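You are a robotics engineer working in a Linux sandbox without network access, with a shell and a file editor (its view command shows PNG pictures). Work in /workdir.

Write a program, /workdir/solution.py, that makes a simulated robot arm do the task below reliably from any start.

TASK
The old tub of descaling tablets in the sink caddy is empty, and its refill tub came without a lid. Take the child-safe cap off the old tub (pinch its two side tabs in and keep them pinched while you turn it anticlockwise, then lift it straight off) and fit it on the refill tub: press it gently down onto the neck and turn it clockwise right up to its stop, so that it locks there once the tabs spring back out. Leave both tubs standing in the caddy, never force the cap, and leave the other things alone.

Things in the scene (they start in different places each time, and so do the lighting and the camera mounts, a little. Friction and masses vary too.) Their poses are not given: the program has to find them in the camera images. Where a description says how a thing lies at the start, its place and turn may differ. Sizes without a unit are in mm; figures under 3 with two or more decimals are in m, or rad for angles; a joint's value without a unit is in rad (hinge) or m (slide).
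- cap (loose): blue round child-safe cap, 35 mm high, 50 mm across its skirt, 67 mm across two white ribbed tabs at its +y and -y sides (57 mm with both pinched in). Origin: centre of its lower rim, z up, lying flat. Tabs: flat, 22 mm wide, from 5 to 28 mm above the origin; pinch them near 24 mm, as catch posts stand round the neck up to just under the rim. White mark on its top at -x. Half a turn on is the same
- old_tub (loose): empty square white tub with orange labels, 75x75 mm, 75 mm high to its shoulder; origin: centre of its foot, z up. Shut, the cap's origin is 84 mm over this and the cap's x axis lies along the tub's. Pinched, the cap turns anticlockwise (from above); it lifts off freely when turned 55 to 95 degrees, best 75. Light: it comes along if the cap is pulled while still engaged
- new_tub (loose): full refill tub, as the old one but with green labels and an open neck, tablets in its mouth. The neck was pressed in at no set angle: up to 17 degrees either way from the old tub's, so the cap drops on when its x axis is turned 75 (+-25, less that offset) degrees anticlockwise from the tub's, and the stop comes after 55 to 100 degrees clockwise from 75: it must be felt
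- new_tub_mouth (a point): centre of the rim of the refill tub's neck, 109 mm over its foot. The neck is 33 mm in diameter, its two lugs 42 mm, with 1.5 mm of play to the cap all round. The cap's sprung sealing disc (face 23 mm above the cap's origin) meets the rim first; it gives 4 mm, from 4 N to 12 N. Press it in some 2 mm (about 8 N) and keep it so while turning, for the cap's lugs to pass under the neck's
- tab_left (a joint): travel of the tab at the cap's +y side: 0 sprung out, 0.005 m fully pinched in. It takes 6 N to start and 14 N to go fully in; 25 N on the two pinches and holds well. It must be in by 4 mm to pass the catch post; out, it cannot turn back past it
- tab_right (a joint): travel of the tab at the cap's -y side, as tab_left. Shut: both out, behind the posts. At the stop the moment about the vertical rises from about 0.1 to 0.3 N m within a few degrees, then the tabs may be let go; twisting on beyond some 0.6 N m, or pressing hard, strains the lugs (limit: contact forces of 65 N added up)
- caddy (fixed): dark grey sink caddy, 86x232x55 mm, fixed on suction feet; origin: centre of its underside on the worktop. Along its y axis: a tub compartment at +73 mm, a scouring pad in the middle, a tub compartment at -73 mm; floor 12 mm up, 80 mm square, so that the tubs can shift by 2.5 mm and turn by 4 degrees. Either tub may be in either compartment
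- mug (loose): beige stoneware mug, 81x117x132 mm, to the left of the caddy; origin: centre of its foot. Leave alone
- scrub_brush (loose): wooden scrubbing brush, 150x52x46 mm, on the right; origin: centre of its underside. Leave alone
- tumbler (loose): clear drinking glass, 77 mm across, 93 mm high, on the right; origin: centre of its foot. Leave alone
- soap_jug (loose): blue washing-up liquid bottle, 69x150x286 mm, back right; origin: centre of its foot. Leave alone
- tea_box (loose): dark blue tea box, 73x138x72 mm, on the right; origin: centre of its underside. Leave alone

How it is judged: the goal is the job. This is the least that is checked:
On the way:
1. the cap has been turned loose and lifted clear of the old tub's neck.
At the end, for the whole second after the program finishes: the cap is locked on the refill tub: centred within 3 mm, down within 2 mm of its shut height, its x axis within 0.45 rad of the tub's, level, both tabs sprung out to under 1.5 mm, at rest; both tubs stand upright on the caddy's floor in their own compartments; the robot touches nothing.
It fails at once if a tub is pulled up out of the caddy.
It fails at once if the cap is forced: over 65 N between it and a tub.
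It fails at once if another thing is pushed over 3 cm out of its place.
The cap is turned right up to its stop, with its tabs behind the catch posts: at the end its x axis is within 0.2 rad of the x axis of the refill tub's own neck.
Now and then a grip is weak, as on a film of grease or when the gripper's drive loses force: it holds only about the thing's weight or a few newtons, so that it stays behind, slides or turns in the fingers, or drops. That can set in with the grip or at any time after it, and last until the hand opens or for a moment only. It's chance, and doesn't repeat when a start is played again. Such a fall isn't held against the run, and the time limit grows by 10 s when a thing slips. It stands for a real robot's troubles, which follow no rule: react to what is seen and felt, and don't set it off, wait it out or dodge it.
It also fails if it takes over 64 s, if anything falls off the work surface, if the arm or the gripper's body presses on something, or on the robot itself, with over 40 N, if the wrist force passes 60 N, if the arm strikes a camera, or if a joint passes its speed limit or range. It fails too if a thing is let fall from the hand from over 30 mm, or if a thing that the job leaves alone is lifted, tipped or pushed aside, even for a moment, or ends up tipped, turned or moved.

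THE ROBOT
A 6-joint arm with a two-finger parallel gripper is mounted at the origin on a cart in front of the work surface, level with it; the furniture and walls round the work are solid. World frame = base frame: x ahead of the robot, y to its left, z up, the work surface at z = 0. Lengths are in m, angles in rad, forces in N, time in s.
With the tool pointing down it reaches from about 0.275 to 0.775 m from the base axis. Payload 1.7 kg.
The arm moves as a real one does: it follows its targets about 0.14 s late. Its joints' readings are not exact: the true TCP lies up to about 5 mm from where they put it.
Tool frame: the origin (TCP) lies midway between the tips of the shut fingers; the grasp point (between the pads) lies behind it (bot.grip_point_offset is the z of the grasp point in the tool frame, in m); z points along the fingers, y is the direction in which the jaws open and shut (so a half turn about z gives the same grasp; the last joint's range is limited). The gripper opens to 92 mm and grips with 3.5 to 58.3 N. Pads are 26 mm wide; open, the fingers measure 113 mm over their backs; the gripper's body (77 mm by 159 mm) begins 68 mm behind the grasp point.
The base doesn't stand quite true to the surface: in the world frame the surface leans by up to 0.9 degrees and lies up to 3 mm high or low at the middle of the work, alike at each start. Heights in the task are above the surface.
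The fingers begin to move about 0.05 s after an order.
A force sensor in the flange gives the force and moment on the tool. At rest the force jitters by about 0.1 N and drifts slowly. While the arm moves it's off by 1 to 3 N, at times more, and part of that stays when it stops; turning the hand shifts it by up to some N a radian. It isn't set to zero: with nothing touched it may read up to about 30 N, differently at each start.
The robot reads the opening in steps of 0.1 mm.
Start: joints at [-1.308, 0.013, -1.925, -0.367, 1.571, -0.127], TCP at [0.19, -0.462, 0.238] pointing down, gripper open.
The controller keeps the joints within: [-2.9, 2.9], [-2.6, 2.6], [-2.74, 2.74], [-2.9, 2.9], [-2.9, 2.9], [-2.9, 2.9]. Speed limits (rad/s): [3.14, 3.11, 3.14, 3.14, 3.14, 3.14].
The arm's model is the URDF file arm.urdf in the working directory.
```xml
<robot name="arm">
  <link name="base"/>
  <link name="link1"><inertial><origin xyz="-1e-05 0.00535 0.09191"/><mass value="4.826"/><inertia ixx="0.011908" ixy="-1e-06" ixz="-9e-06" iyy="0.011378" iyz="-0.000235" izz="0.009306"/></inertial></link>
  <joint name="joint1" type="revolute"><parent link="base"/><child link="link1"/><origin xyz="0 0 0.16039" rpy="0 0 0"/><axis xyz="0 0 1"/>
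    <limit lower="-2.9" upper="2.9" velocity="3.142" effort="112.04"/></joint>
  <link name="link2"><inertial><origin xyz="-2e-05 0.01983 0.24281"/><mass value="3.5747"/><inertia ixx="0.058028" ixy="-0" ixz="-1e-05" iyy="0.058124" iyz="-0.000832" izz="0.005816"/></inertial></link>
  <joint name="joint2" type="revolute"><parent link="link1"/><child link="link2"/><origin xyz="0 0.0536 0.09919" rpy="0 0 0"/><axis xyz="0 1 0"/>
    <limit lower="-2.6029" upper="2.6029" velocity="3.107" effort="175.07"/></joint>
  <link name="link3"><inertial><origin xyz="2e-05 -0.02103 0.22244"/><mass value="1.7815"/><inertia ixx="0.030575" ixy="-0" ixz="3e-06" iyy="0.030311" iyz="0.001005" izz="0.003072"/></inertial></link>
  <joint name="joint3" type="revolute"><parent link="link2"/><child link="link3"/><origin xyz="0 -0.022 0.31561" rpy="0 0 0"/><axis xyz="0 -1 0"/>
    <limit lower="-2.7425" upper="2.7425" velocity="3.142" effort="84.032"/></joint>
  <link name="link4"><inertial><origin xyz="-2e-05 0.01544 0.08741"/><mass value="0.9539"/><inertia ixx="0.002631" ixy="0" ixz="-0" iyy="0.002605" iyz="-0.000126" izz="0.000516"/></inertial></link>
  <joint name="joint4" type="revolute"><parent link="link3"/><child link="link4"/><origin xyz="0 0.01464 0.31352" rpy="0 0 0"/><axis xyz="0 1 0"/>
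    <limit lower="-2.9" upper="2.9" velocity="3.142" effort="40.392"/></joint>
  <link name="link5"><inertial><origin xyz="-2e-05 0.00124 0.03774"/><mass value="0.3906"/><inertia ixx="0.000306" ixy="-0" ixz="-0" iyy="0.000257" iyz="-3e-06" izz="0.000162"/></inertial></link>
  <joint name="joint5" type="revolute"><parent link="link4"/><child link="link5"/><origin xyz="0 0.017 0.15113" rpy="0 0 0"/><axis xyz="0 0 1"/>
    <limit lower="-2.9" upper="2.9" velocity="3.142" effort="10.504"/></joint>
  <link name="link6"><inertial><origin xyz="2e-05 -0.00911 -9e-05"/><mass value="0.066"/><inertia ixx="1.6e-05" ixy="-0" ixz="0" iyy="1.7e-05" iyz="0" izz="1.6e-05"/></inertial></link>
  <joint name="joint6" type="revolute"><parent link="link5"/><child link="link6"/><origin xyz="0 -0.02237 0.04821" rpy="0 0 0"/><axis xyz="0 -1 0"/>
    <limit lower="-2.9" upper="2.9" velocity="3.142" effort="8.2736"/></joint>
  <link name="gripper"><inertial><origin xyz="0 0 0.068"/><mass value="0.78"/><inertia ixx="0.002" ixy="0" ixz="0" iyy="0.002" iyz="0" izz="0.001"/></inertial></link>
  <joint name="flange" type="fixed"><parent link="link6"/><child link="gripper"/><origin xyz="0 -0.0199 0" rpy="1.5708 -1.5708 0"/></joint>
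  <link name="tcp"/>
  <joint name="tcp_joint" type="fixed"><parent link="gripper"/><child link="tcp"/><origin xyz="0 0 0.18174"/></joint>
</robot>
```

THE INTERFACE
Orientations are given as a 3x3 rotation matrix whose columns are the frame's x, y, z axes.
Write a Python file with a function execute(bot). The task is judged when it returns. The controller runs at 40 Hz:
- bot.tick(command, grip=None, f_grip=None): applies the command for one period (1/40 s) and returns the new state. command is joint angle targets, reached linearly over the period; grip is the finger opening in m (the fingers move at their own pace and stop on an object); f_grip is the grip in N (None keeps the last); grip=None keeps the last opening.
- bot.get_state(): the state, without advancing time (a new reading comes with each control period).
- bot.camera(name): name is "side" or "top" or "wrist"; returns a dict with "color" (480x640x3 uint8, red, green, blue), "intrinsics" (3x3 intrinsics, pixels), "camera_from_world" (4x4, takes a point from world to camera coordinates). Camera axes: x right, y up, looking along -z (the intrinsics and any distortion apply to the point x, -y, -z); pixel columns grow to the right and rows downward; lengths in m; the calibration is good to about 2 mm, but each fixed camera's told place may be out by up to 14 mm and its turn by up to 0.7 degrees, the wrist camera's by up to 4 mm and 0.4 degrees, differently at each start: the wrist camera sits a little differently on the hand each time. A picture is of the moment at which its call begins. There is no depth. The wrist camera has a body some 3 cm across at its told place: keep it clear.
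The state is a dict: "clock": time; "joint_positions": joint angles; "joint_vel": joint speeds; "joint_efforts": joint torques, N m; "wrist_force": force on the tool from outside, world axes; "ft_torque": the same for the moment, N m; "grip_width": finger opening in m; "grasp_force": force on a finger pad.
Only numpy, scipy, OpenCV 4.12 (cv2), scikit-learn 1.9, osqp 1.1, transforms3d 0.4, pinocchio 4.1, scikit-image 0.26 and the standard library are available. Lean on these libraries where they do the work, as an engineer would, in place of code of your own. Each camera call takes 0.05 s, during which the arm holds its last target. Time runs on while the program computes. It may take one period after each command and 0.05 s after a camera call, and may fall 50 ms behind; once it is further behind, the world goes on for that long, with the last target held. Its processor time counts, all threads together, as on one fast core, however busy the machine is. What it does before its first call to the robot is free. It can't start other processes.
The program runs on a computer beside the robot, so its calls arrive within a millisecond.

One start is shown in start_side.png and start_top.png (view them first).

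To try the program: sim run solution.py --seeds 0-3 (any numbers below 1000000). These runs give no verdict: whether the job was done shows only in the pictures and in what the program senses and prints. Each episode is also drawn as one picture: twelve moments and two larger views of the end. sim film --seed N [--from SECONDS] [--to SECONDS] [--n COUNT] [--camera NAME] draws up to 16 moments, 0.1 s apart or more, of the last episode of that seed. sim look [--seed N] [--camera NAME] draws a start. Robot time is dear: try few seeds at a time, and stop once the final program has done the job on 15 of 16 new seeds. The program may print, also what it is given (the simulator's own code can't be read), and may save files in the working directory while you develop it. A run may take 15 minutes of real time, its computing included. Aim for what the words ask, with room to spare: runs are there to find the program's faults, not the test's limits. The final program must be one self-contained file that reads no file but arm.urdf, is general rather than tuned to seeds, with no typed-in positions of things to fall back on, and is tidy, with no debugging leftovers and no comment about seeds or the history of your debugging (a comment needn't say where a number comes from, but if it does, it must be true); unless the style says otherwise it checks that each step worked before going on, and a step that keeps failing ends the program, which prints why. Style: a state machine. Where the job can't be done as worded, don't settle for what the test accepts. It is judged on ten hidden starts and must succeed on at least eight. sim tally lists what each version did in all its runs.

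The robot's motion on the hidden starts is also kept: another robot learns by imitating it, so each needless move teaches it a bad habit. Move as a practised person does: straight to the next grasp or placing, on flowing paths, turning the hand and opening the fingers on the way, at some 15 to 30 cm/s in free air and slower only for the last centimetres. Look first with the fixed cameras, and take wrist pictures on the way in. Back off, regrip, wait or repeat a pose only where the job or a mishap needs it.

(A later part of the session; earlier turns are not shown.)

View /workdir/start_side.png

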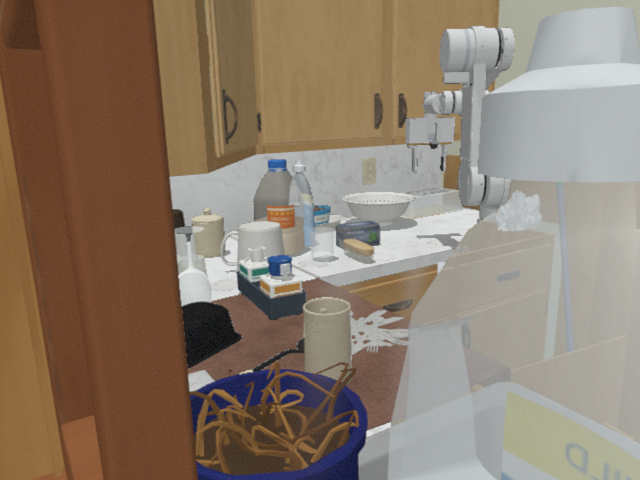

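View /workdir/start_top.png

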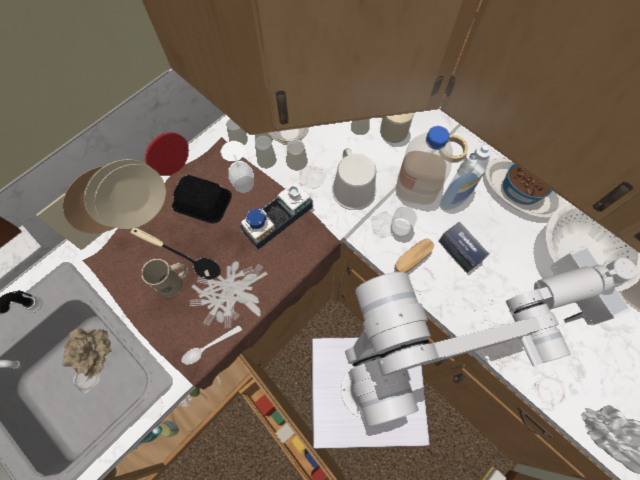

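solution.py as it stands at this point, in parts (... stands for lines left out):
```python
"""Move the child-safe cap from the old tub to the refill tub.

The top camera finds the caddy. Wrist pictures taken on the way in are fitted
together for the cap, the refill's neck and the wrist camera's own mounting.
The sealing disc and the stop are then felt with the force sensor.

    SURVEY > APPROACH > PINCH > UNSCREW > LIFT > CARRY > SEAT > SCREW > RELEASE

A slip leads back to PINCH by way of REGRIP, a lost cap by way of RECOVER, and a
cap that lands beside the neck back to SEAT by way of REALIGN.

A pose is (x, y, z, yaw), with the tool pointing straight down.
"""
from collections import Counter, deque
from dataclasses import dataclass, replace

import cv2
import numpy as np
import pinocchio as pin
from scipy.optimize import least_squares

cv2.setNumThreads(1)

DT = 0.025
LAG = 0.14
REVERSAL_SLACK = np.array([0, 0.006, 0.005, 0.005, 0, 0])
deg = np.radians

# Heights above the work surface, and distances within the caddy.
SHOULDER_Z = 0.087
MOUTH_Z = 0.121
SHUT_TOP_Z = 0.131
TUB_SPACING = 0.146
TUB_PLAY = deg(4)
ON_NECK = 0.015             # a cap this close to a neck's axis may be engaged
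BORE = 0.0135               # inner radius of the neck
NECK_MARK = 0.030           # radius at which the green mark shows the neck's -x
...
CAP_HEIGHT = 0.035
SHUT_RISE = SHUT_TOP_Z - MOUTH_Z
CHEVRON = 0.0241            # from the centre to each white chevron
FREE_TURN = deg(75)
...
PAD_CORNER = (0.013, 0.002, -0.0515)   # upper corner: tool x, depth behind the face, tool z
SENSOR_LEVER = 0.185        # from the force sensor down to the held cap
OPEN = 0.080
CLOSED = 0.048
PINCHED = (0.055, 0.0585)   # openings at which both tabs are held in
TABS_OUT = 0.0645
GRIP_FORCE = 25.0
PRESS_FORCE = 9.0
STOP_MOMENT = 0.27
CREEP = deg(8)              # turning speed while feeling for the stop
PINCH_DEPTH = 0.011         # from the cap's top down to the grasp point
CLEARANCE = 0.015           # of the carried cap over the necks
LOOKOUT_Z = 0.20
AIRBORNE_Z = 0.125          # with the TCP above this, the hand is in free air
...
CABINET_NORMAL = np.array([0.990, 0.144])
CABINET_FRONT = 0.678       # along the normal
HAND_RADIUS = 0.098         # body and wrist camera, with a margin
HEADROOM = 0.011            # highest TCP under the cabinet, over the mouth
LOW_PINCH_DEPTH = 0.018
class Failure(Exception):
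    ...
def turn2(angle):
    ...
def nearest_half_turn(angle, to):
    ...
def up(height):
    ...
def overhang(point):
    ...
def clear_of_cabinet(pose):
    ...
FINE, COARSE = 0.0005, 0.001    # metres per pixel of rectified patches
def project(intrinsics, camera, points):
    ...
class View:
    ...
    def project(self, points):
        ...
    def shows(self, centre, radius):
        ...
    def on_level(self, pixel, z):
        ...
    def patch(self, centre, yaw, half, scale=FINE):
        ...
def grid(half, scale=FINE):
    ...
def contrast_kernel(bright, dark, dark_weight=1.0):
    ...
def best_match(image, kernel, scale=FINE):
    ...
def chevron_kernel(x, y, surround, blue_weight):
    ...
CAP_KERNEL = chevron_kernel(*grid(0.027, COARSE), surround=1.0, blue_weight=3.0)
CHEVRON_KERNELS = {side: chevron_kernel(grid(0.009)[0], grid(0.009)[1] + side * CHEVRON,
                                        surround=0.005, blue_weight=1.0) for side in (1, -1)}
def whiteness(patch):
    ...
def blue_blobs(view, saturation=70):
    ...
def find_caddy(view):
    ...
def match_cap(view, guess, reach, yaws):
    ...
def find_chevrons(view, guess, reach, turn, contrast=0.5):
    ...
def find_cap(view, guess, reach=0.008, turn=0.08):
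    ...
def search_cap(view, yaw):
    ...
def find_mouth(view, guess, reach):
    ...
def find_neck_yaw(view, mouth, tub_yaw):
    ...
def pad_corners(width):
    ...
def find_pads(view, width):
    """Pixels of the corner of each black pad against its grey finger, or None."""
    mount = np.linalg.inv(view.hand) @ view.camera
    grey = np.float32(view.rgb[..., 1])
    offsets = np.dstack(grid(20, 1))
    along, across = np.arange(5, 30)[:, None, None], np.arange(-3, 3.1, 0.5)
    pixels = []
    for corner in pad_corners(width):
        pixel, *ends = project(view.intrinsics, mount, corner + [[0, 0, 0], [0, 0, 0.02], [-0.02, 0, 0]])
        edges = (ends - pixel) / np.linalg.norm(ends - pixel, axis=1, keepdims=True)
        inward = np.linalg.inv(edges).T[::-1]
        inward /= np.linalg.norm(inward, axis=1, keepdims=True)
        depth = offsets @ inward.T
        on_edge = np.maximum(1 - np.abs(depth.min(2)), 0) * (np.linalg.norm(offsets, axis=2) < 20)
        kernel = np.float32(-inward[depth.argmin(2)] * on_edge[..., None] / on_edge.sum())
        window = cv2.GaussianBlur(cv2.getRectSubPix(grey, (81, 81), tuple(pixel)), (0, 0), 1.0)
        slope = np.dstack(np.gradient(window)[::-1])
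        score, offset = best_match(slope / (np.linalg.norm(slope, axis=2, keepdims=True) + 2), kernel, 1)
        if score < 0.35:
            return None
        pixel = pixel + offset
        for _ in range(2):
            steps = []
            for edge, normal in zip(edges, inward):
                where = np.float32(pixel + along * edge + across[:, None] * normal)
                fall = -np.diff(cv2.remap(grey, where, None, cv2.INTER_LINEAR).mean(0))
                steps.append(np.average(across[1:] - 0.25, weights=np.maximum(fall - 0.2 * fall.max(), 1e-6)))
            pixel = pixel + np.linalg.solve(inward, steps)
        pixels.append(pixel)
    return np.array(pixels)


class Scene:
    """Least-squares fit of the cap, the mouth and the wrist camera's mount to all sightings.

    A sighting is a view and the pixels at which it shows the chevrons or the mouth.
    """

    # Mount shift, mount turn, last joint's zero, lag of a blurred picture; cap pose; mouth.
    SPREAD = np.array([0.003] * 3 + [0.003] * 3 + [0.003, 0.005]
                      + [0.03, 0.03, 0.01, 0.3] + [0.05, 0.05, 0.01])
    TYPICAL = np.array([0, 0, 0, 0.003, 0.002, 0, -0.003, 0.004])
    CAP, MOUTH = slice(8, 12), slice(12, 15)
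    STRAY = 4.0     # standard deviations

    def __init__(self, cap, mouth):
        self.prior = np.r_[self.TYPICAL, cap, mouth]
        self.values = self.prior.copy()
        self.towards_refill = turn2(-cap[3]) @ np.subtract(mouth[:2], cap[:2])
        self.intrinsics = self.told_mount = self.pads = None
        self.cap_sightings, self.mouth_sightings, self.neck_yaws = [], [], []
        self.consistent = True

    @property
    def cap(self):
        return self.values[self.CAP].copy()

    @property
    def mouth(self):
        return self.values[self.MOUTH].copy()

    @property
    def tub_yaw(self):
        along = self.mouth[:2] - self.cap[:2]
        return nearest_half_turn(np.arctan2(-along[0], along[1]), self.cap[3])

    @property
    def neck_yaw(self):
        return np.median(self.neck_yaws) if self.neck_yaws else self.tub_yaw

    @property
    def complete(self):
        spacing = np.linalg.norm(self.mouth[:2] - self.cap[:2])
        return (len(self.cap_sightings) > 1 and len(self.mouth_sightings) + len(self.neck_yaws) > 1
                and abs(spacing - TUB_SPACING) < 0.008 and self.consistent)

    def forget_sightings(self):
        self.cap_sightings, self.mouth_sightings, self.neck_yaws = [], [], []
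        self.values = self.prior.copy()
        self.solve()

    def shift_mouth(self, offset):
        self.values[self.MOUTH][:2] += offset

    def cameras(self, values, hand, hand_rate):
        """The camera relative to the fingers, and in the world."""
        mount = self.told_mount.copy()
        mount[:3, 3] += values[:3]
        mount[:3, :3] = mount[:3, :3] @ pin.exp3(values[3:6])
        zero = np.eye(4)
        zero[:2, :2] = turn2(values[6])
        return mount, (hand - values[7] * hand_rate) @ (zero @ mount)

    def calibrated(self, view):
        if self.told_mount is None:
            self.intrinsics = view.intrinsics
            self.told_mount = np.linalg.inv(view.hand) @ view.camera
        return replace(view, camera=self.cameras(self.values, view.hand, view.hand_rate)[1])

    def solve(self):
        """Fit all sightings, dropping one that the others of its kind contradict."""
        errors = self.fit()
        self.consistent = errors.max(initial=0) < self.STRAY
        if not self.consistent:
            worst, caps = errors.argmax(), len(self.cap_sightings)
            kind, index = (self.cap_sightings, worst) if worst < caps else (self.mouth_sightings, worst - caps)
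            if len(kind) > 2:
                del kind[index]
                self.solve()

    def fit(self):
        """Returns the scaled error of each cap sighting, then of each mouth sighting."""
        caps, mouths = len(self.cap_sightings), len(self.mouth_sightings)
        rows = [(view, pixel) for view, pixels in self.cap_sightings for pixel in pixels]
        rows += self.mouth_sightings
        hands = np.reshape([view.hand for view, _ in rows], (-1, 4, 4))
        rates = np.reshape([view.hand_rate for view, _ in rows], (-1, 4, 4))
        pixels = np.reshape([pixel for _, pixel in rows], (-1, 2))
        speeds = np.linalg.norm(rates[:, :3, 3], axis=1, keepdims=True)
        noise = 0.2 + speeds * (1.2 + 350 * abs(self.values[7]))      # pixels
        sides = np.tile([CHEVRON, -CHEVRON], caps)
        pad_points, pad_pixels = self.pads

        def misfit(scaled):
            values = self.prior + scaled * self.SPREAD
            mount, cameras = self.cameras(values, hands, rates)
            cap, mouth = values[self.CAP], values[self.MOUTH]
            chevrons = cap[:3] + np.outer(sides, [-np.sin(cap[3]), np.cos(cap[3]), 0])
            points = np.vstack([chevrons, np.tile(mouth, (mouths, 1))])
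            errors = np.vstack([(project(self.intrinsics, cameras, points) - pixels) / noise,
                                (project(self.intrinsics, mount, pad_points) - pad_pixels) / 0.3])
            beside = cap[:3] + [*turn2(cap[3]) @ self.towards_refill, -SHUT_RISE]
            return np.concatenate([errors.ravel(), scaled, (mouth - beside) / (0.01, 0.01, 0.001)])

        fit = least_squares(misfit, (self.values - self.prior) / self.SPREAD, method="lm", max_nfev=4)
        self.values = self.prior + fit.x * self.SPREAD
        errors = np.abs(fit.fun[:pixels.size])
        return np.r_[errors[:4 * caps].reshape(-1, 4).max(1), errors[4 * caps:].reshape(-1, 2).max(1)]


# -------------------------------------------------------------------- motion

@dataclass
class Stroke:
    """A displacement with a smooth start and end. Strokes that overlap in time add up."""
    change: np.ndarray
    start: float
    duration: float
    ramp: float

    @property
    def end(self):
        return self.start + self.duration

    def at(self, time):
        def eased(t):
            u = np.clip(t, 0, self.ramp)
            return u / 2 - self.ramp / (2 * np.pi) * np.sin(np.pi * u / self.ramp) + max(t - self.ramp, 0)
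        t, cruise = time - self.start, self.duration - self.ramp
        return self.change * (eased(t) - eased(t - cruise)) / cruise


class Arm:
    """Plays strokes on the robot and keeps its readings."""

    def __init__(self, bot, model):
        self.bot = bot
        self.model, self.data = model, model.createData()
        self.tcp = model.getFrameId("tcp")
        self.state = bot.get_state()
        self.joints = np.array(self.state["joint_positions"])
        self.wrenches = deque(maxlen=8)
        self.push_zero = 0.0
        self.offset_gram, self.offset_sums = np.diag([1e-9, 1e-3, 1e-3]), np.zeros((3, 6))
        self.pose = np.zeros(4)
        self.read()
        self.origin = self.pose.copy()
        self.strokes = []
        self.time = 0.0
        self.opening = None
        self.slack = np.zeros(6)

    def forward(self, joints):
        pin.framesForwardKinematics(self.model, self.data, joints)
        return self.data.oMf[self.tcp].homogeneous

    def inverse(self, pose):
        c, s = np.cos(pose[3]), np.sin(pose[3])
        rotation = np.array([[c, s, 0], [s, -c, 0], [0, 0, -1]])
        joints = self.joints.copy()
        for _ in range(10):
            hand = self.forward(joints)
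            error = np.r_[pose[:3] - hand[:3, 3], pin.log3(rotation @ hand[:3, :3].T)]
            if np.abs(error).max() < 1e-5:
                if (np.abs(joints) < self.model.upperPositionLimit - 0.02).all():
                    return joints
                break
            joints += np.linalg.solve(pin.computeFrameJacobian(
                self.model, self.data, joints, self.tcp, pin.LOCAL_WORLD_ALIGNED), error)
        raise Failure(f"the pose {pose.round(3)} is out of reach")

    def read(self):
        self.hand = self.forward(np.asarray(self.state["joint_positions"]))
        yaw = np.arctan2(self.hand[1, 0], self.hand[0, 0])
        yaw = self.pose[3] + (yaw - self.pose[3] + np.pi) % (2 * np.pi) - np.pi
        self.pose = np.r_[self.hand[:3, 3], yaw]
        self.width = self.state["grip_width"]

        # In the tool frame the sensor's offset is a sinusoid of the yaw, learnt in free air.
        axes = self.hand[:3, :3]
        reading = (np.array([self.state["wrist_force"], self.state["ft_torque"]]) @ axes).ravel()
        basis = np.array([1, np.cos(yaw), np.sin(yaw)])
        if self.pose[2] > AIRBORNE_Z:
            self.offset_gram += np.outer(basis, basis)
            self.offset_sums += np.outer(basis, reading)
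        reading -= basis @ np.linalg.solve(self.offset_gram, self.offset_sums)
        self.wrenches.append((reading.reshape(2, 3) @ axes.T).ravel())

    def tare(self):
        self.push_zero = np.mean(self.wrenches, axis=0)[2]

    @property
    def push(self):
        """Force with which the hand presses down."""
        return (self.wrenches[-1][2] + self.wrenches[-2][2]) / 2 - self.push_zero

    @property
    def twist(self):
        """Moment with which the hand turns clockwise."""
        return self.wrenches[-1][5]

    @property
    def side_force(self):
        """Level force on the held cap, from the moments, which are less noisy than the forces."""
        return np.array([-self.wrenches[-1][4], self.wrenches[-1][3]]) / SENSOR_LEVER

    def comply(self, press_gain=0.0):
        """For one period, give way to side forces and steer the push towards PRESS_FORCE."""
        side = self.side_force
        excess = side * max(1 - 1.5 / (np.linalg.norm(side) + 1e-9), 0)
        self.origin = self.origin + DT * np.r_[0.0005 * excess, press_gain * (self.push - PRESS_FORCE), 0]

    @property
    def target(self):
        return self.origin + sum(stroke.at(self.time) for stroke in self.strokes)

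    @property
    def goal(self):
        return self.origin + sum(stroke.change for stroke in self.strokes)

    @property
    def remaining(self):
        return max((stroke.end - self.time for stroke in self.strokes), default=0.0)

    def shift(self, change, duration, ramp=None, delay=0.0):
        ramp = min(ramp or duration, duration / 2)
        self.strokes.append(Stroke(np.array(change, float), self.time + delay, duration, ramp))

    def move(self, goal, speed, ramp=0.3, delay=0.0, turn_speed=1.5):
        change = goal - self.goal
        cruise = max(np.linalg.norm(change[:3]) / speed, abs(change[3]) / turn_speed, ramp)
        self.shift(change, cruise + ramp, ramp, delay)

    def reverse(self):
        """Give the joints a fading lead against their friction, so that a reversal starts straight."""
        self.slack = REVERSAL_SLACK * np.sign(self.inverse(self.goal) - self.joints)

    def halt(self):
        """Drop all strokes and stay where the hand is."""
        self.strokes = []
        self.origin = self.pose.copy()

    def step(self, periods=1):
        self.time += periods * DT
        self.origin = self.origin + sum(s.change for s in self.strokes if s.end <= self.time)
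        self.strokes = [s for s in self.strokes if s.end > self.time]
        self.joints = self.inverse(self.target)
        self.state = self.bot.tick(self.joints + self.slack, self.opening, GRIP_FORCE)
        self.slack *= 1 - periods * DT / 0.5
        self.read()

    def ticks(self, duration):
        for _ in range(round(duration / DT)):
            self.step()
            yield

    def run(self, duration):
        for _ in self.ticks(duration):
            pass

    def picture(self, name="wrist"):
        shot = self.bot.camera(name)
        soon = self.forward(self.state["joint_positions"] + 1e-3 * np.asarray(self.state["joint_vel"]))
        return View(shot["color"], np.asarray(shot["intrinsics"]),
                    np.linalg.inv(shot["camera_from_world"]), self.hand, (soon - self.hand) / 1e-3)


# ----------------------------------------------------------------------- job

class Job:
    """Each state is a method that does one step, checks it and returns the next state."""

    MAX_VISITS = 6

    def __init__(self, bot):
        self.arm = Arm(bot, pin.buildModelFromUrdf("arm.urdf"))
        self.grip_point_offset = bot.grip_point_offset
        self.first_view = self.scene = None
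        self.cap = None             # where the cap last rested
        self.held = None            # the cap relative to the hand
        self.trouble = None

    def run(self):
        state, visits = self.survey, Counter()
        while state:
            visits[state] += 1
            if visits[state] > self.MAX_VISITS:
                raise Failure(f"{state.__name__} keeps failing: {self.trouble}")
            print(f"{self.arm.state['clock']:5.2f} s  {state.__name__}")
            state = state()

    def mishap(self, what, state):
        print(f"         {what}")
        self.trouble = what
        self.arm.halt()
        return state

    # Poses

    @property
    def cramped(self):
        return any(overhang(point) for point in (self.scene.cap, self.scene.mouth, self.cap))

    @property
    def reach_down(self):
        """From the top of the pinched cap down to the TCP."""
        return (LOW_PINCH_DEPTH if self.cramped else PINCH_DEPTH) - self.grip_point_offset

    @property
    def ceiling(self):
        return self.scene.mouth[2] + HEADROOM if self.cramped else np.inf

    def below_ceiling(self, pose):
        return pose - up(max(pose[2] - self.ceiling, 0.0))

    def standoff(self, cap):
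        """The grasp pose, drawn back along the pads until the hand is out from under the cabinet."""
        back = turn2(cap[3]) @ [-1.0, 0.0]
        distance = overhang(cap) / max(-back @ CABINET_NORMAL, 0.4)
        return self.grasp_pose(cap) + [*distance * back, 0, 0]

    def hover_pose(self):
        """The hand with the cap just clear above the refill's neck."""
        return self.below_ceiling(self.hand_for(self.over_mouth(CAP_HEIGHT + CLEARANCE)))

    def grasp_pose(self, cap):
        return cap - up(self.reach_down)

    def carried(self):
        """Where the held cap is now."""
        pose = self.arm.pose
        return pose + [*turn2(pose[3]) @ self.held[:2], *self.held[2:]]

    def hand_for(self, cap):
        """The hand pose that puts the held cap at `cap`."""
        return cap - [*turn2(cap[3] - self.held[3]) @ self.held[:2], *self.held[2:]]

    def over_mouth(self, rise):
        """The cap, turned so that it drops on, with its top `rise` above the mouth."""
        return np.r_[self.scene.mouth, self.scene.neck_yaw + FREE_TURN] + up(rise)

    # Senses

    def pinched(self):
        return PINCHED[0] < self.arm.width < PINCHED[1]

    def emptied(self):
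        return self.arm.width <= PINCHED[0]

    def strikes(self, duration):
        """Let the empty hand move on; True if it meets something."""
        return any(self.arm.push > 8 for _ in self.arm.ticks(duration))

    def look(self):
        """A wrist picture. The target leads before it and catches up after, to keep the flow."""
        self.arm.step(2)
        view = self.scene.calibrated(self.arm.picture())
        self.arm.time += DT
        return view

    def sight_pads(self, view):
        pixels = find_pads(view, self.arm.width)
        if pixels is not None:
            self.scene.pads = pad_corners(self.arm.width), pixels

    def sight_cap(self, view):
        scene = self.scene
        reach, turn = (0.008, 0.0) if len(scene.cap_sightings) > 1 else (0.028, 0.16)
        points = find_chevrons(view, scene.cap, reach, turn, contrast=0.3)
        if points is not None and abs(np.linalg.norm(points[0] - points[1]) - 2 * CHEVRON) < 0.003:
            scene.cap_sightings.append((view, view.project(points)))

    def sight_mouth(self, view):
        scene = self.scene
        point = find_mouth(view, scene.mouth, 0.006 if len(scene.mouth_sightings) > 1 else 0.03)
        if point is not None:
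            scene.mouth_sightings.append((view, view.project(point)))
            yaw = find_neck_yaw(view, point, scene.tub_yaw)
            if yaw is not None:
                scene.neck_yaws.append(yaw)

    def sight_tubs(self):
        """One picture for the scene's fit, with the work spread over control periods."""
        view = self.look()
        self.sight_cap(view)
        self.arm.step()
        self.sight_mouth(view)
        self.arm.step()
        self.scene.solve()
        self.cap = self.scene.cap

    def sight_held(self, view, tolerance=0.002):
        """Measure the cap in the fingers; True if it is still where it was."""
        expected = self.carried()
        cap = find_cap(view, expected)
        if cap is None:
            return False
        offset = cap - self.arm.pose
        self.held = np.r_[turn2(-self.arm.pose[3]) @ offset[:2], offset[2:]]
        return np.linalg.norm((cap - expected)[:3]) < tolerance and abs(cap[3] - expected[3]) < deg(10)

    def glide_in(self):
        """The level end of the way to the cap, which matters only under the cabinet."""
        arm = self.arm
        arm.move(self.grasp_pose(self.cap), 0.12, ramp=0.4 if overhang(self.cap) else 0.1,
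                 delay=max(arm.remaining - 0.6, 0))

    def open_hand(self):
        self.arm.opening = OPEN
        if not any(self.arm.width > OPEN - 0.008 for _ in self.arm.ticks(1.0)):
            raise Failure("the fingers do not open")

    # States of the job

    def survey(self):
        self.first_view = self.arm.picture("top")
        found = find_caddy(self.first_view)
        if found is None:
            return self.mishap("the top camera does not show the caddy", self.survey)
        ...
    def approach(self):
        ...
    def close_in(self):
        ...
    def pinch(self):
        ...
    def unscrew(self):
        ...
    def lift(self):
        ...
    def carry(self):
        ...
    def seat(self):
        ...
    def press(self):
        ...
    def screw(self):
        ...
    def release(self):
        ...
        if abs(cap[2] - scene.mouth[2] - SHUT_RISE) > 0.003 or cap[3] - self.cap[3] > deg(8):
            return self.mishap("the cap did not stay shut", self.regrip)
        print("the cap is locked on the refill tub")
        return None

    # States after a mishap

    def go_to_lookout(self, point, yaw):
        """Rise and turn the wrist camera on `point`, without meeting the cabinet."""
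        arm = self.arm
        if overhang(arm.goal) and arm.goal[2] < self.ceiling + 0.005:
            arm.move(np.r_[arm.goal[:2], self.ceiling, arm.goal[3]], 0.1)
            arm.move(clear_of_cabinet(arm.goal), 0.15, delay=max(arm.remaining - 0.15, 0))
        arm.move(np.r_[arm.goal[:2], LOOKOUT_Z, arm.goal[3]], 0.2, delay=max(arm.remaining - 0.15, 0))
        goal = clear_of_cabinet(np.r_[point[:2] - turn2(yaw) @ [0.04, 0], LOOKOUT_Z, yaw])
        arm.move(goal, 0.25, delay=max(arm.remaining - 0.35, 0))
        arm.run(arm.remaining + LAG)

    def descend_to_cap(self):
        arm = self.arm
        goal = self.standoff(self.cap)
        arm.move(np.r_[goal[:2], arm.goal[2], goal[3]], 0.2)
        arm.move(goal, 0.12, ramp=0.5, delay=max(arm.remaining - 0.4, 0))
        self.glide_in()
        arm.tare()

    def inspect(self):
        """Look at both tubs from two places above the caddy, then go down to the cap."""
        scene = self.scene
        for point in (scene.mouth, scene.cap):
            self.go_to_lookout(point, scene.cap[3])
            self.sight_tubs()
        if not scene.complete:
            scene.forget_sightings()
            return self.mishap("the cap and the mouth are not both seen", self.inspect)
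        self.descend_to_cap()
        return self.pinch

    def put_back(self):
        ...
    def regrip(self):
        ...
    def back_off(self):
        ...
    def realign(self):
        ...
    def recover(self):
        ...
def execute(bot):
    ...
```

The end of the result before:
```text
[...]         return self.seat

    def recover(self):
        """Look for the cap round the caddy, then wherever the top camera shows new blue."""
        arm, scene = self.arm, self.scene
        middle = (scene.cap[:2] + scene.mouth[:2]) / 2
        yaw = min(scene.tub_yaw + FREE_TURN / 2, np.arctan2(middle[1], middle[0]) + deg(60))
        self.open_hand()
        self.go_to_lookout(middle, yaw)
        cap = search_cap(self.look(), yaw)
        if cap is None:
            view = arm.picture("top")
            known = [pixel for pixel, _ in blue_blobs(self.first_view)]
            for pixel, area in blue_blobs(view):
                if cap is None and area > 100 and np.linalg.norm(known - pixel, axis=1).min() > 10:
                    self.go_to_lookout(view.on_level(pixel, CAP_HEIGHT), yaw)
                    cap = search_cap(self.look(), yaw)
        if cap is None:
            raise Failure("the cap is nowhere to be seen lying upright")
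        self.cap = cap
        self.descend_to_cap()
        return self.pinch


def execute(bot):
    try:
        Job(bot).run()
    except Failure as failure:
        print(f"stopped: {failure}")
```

```bash
cd /workdir && python - <<'E'
s=open('solution.py').read()
old=s[s.index("    SURVEY > APPROACH > PINCH"):s.index("A pose is (x, y, z, yaw)")]
new='''    survey > approach > close_in > pinch > unscrew > lift > carry > seat > press > screw > release

After a mishap, inspect, put_back, regrip, back_off and recover lead back to pinch,
which goes on from wherever the cap then rests; realign leads back to seat.

'''
s=s.replace(old,new)
s=s.replace('''LAG = 0.14
REVERSAL_SLACK = np.array([0, 0.006, 0.005, 0.005, 0, 0])
''','''LAG = 0.14                  # of the arm behind its targets
REVERSAL_SLACK = np.array([0, 0.006, 0.005, 0.005, 0, 0])   # joint travel lost to friction on reversing
''')
a=s.index("    def go_to_lookout"); b=s.index("    def inspect(self)")
helpers=s[a:b]
s=s[:a]+s[b:]
s=s.replace("    # States of the job\n", helpers+"    # States of the job\n")
s=s.replace('''    def glide_in(self):''','''    # Moves shared by several states

    def glide_in(self):''')
open('solution.py','w').write(s)
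E
python -m pyflakes solution.py 2>/dev/null; grep -n "DBG\|seed" solution.py; sim run solution.py --seeds 1000-1003
```

```text
seed 1000: ran (13.25 s)
  peaks (forces smoothed over 0.04 s; joint_speed as a share of its limit): {'wrist_N': 10.05, 'joint_speed': 0.41}
  printed:
     0.00 s  survey
     0.00 s  approach
     3.20 s  close_in
     3.65 s  pinch
     4.05 s  unscrew
     5.42 s  lift
     6.08 s  carry
     6.72 s  seat
     8.03 s  press
     8.38 s  screw
    10.68 s  release
    the cap is locked on the refill tub
seed 1001: ran (13.52 s)
  peaks (forces smoothed over 0.04 s; joint_speed as a share of its limit): {'wrist_N': 9.62, 'joint_speed': 0.41}
  printed:
     0.00 s  survey
     0.00 s  approach
     3.52 s  close_in
     3.98 s  pinch
     4.38 s  unscrew
     5.78 s  lift
     6.42 s  carry
     7.08 s  seat
     8.40 s  press
     8.72 s  screw
    10.95 s  release
    the cap is locked on the refill tub
seed 1002: ran (14.22 s)
  peaks (forces smoothed over 0.04 s; joint_speed as a share of its limit): {'wrist_N': 10.92, 'joint_speed': 0.41}
  printed:
     0.00 s  survey
     0.00 s  approach
     3.42 s  close_in
     3.88 s  pinch
     4.28 s  unscrew
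     5.67 s  lift
     6.33 s  carry
     6.97 s  seat
     8.28 s  press
     8.68 s  screw
    11.65 s  release
    the cap is locked on the refill tub
seed 1003: ran (13.42 s)
  peaks (forces smoothed over 0.04 s; joint_speed as a share of its limit): {'wrist_N': 10.34, 'joint_speed': 0.41}
  printed:
     0.00 s  survey
     0.00 s  approach
     3.40 s  close_in
     3.85 s  pinch
     4.25 s  unscrew
     5.62 s  lift
     6.28 s  carry
     6.92 s  seat
     8.25 s  press
     8.57 s  screw
    10.85 s  release
    the cap is locked on the refill tub
seed 1000 drawn, picture: /workdir/pics/film_40_1000.png
seed 1001 drawn, picture: /workdir/pics/film_40_1001.png
seed 1002 drawn, picture: /workdir/pics/film_40_1002.png
seed 1003 drawn, picture: /workdir/pics/film_40_1003.png
4 run
```

View /workdir/pics/film_40_1000.png

View /workdir/pics/film_40_1002.png

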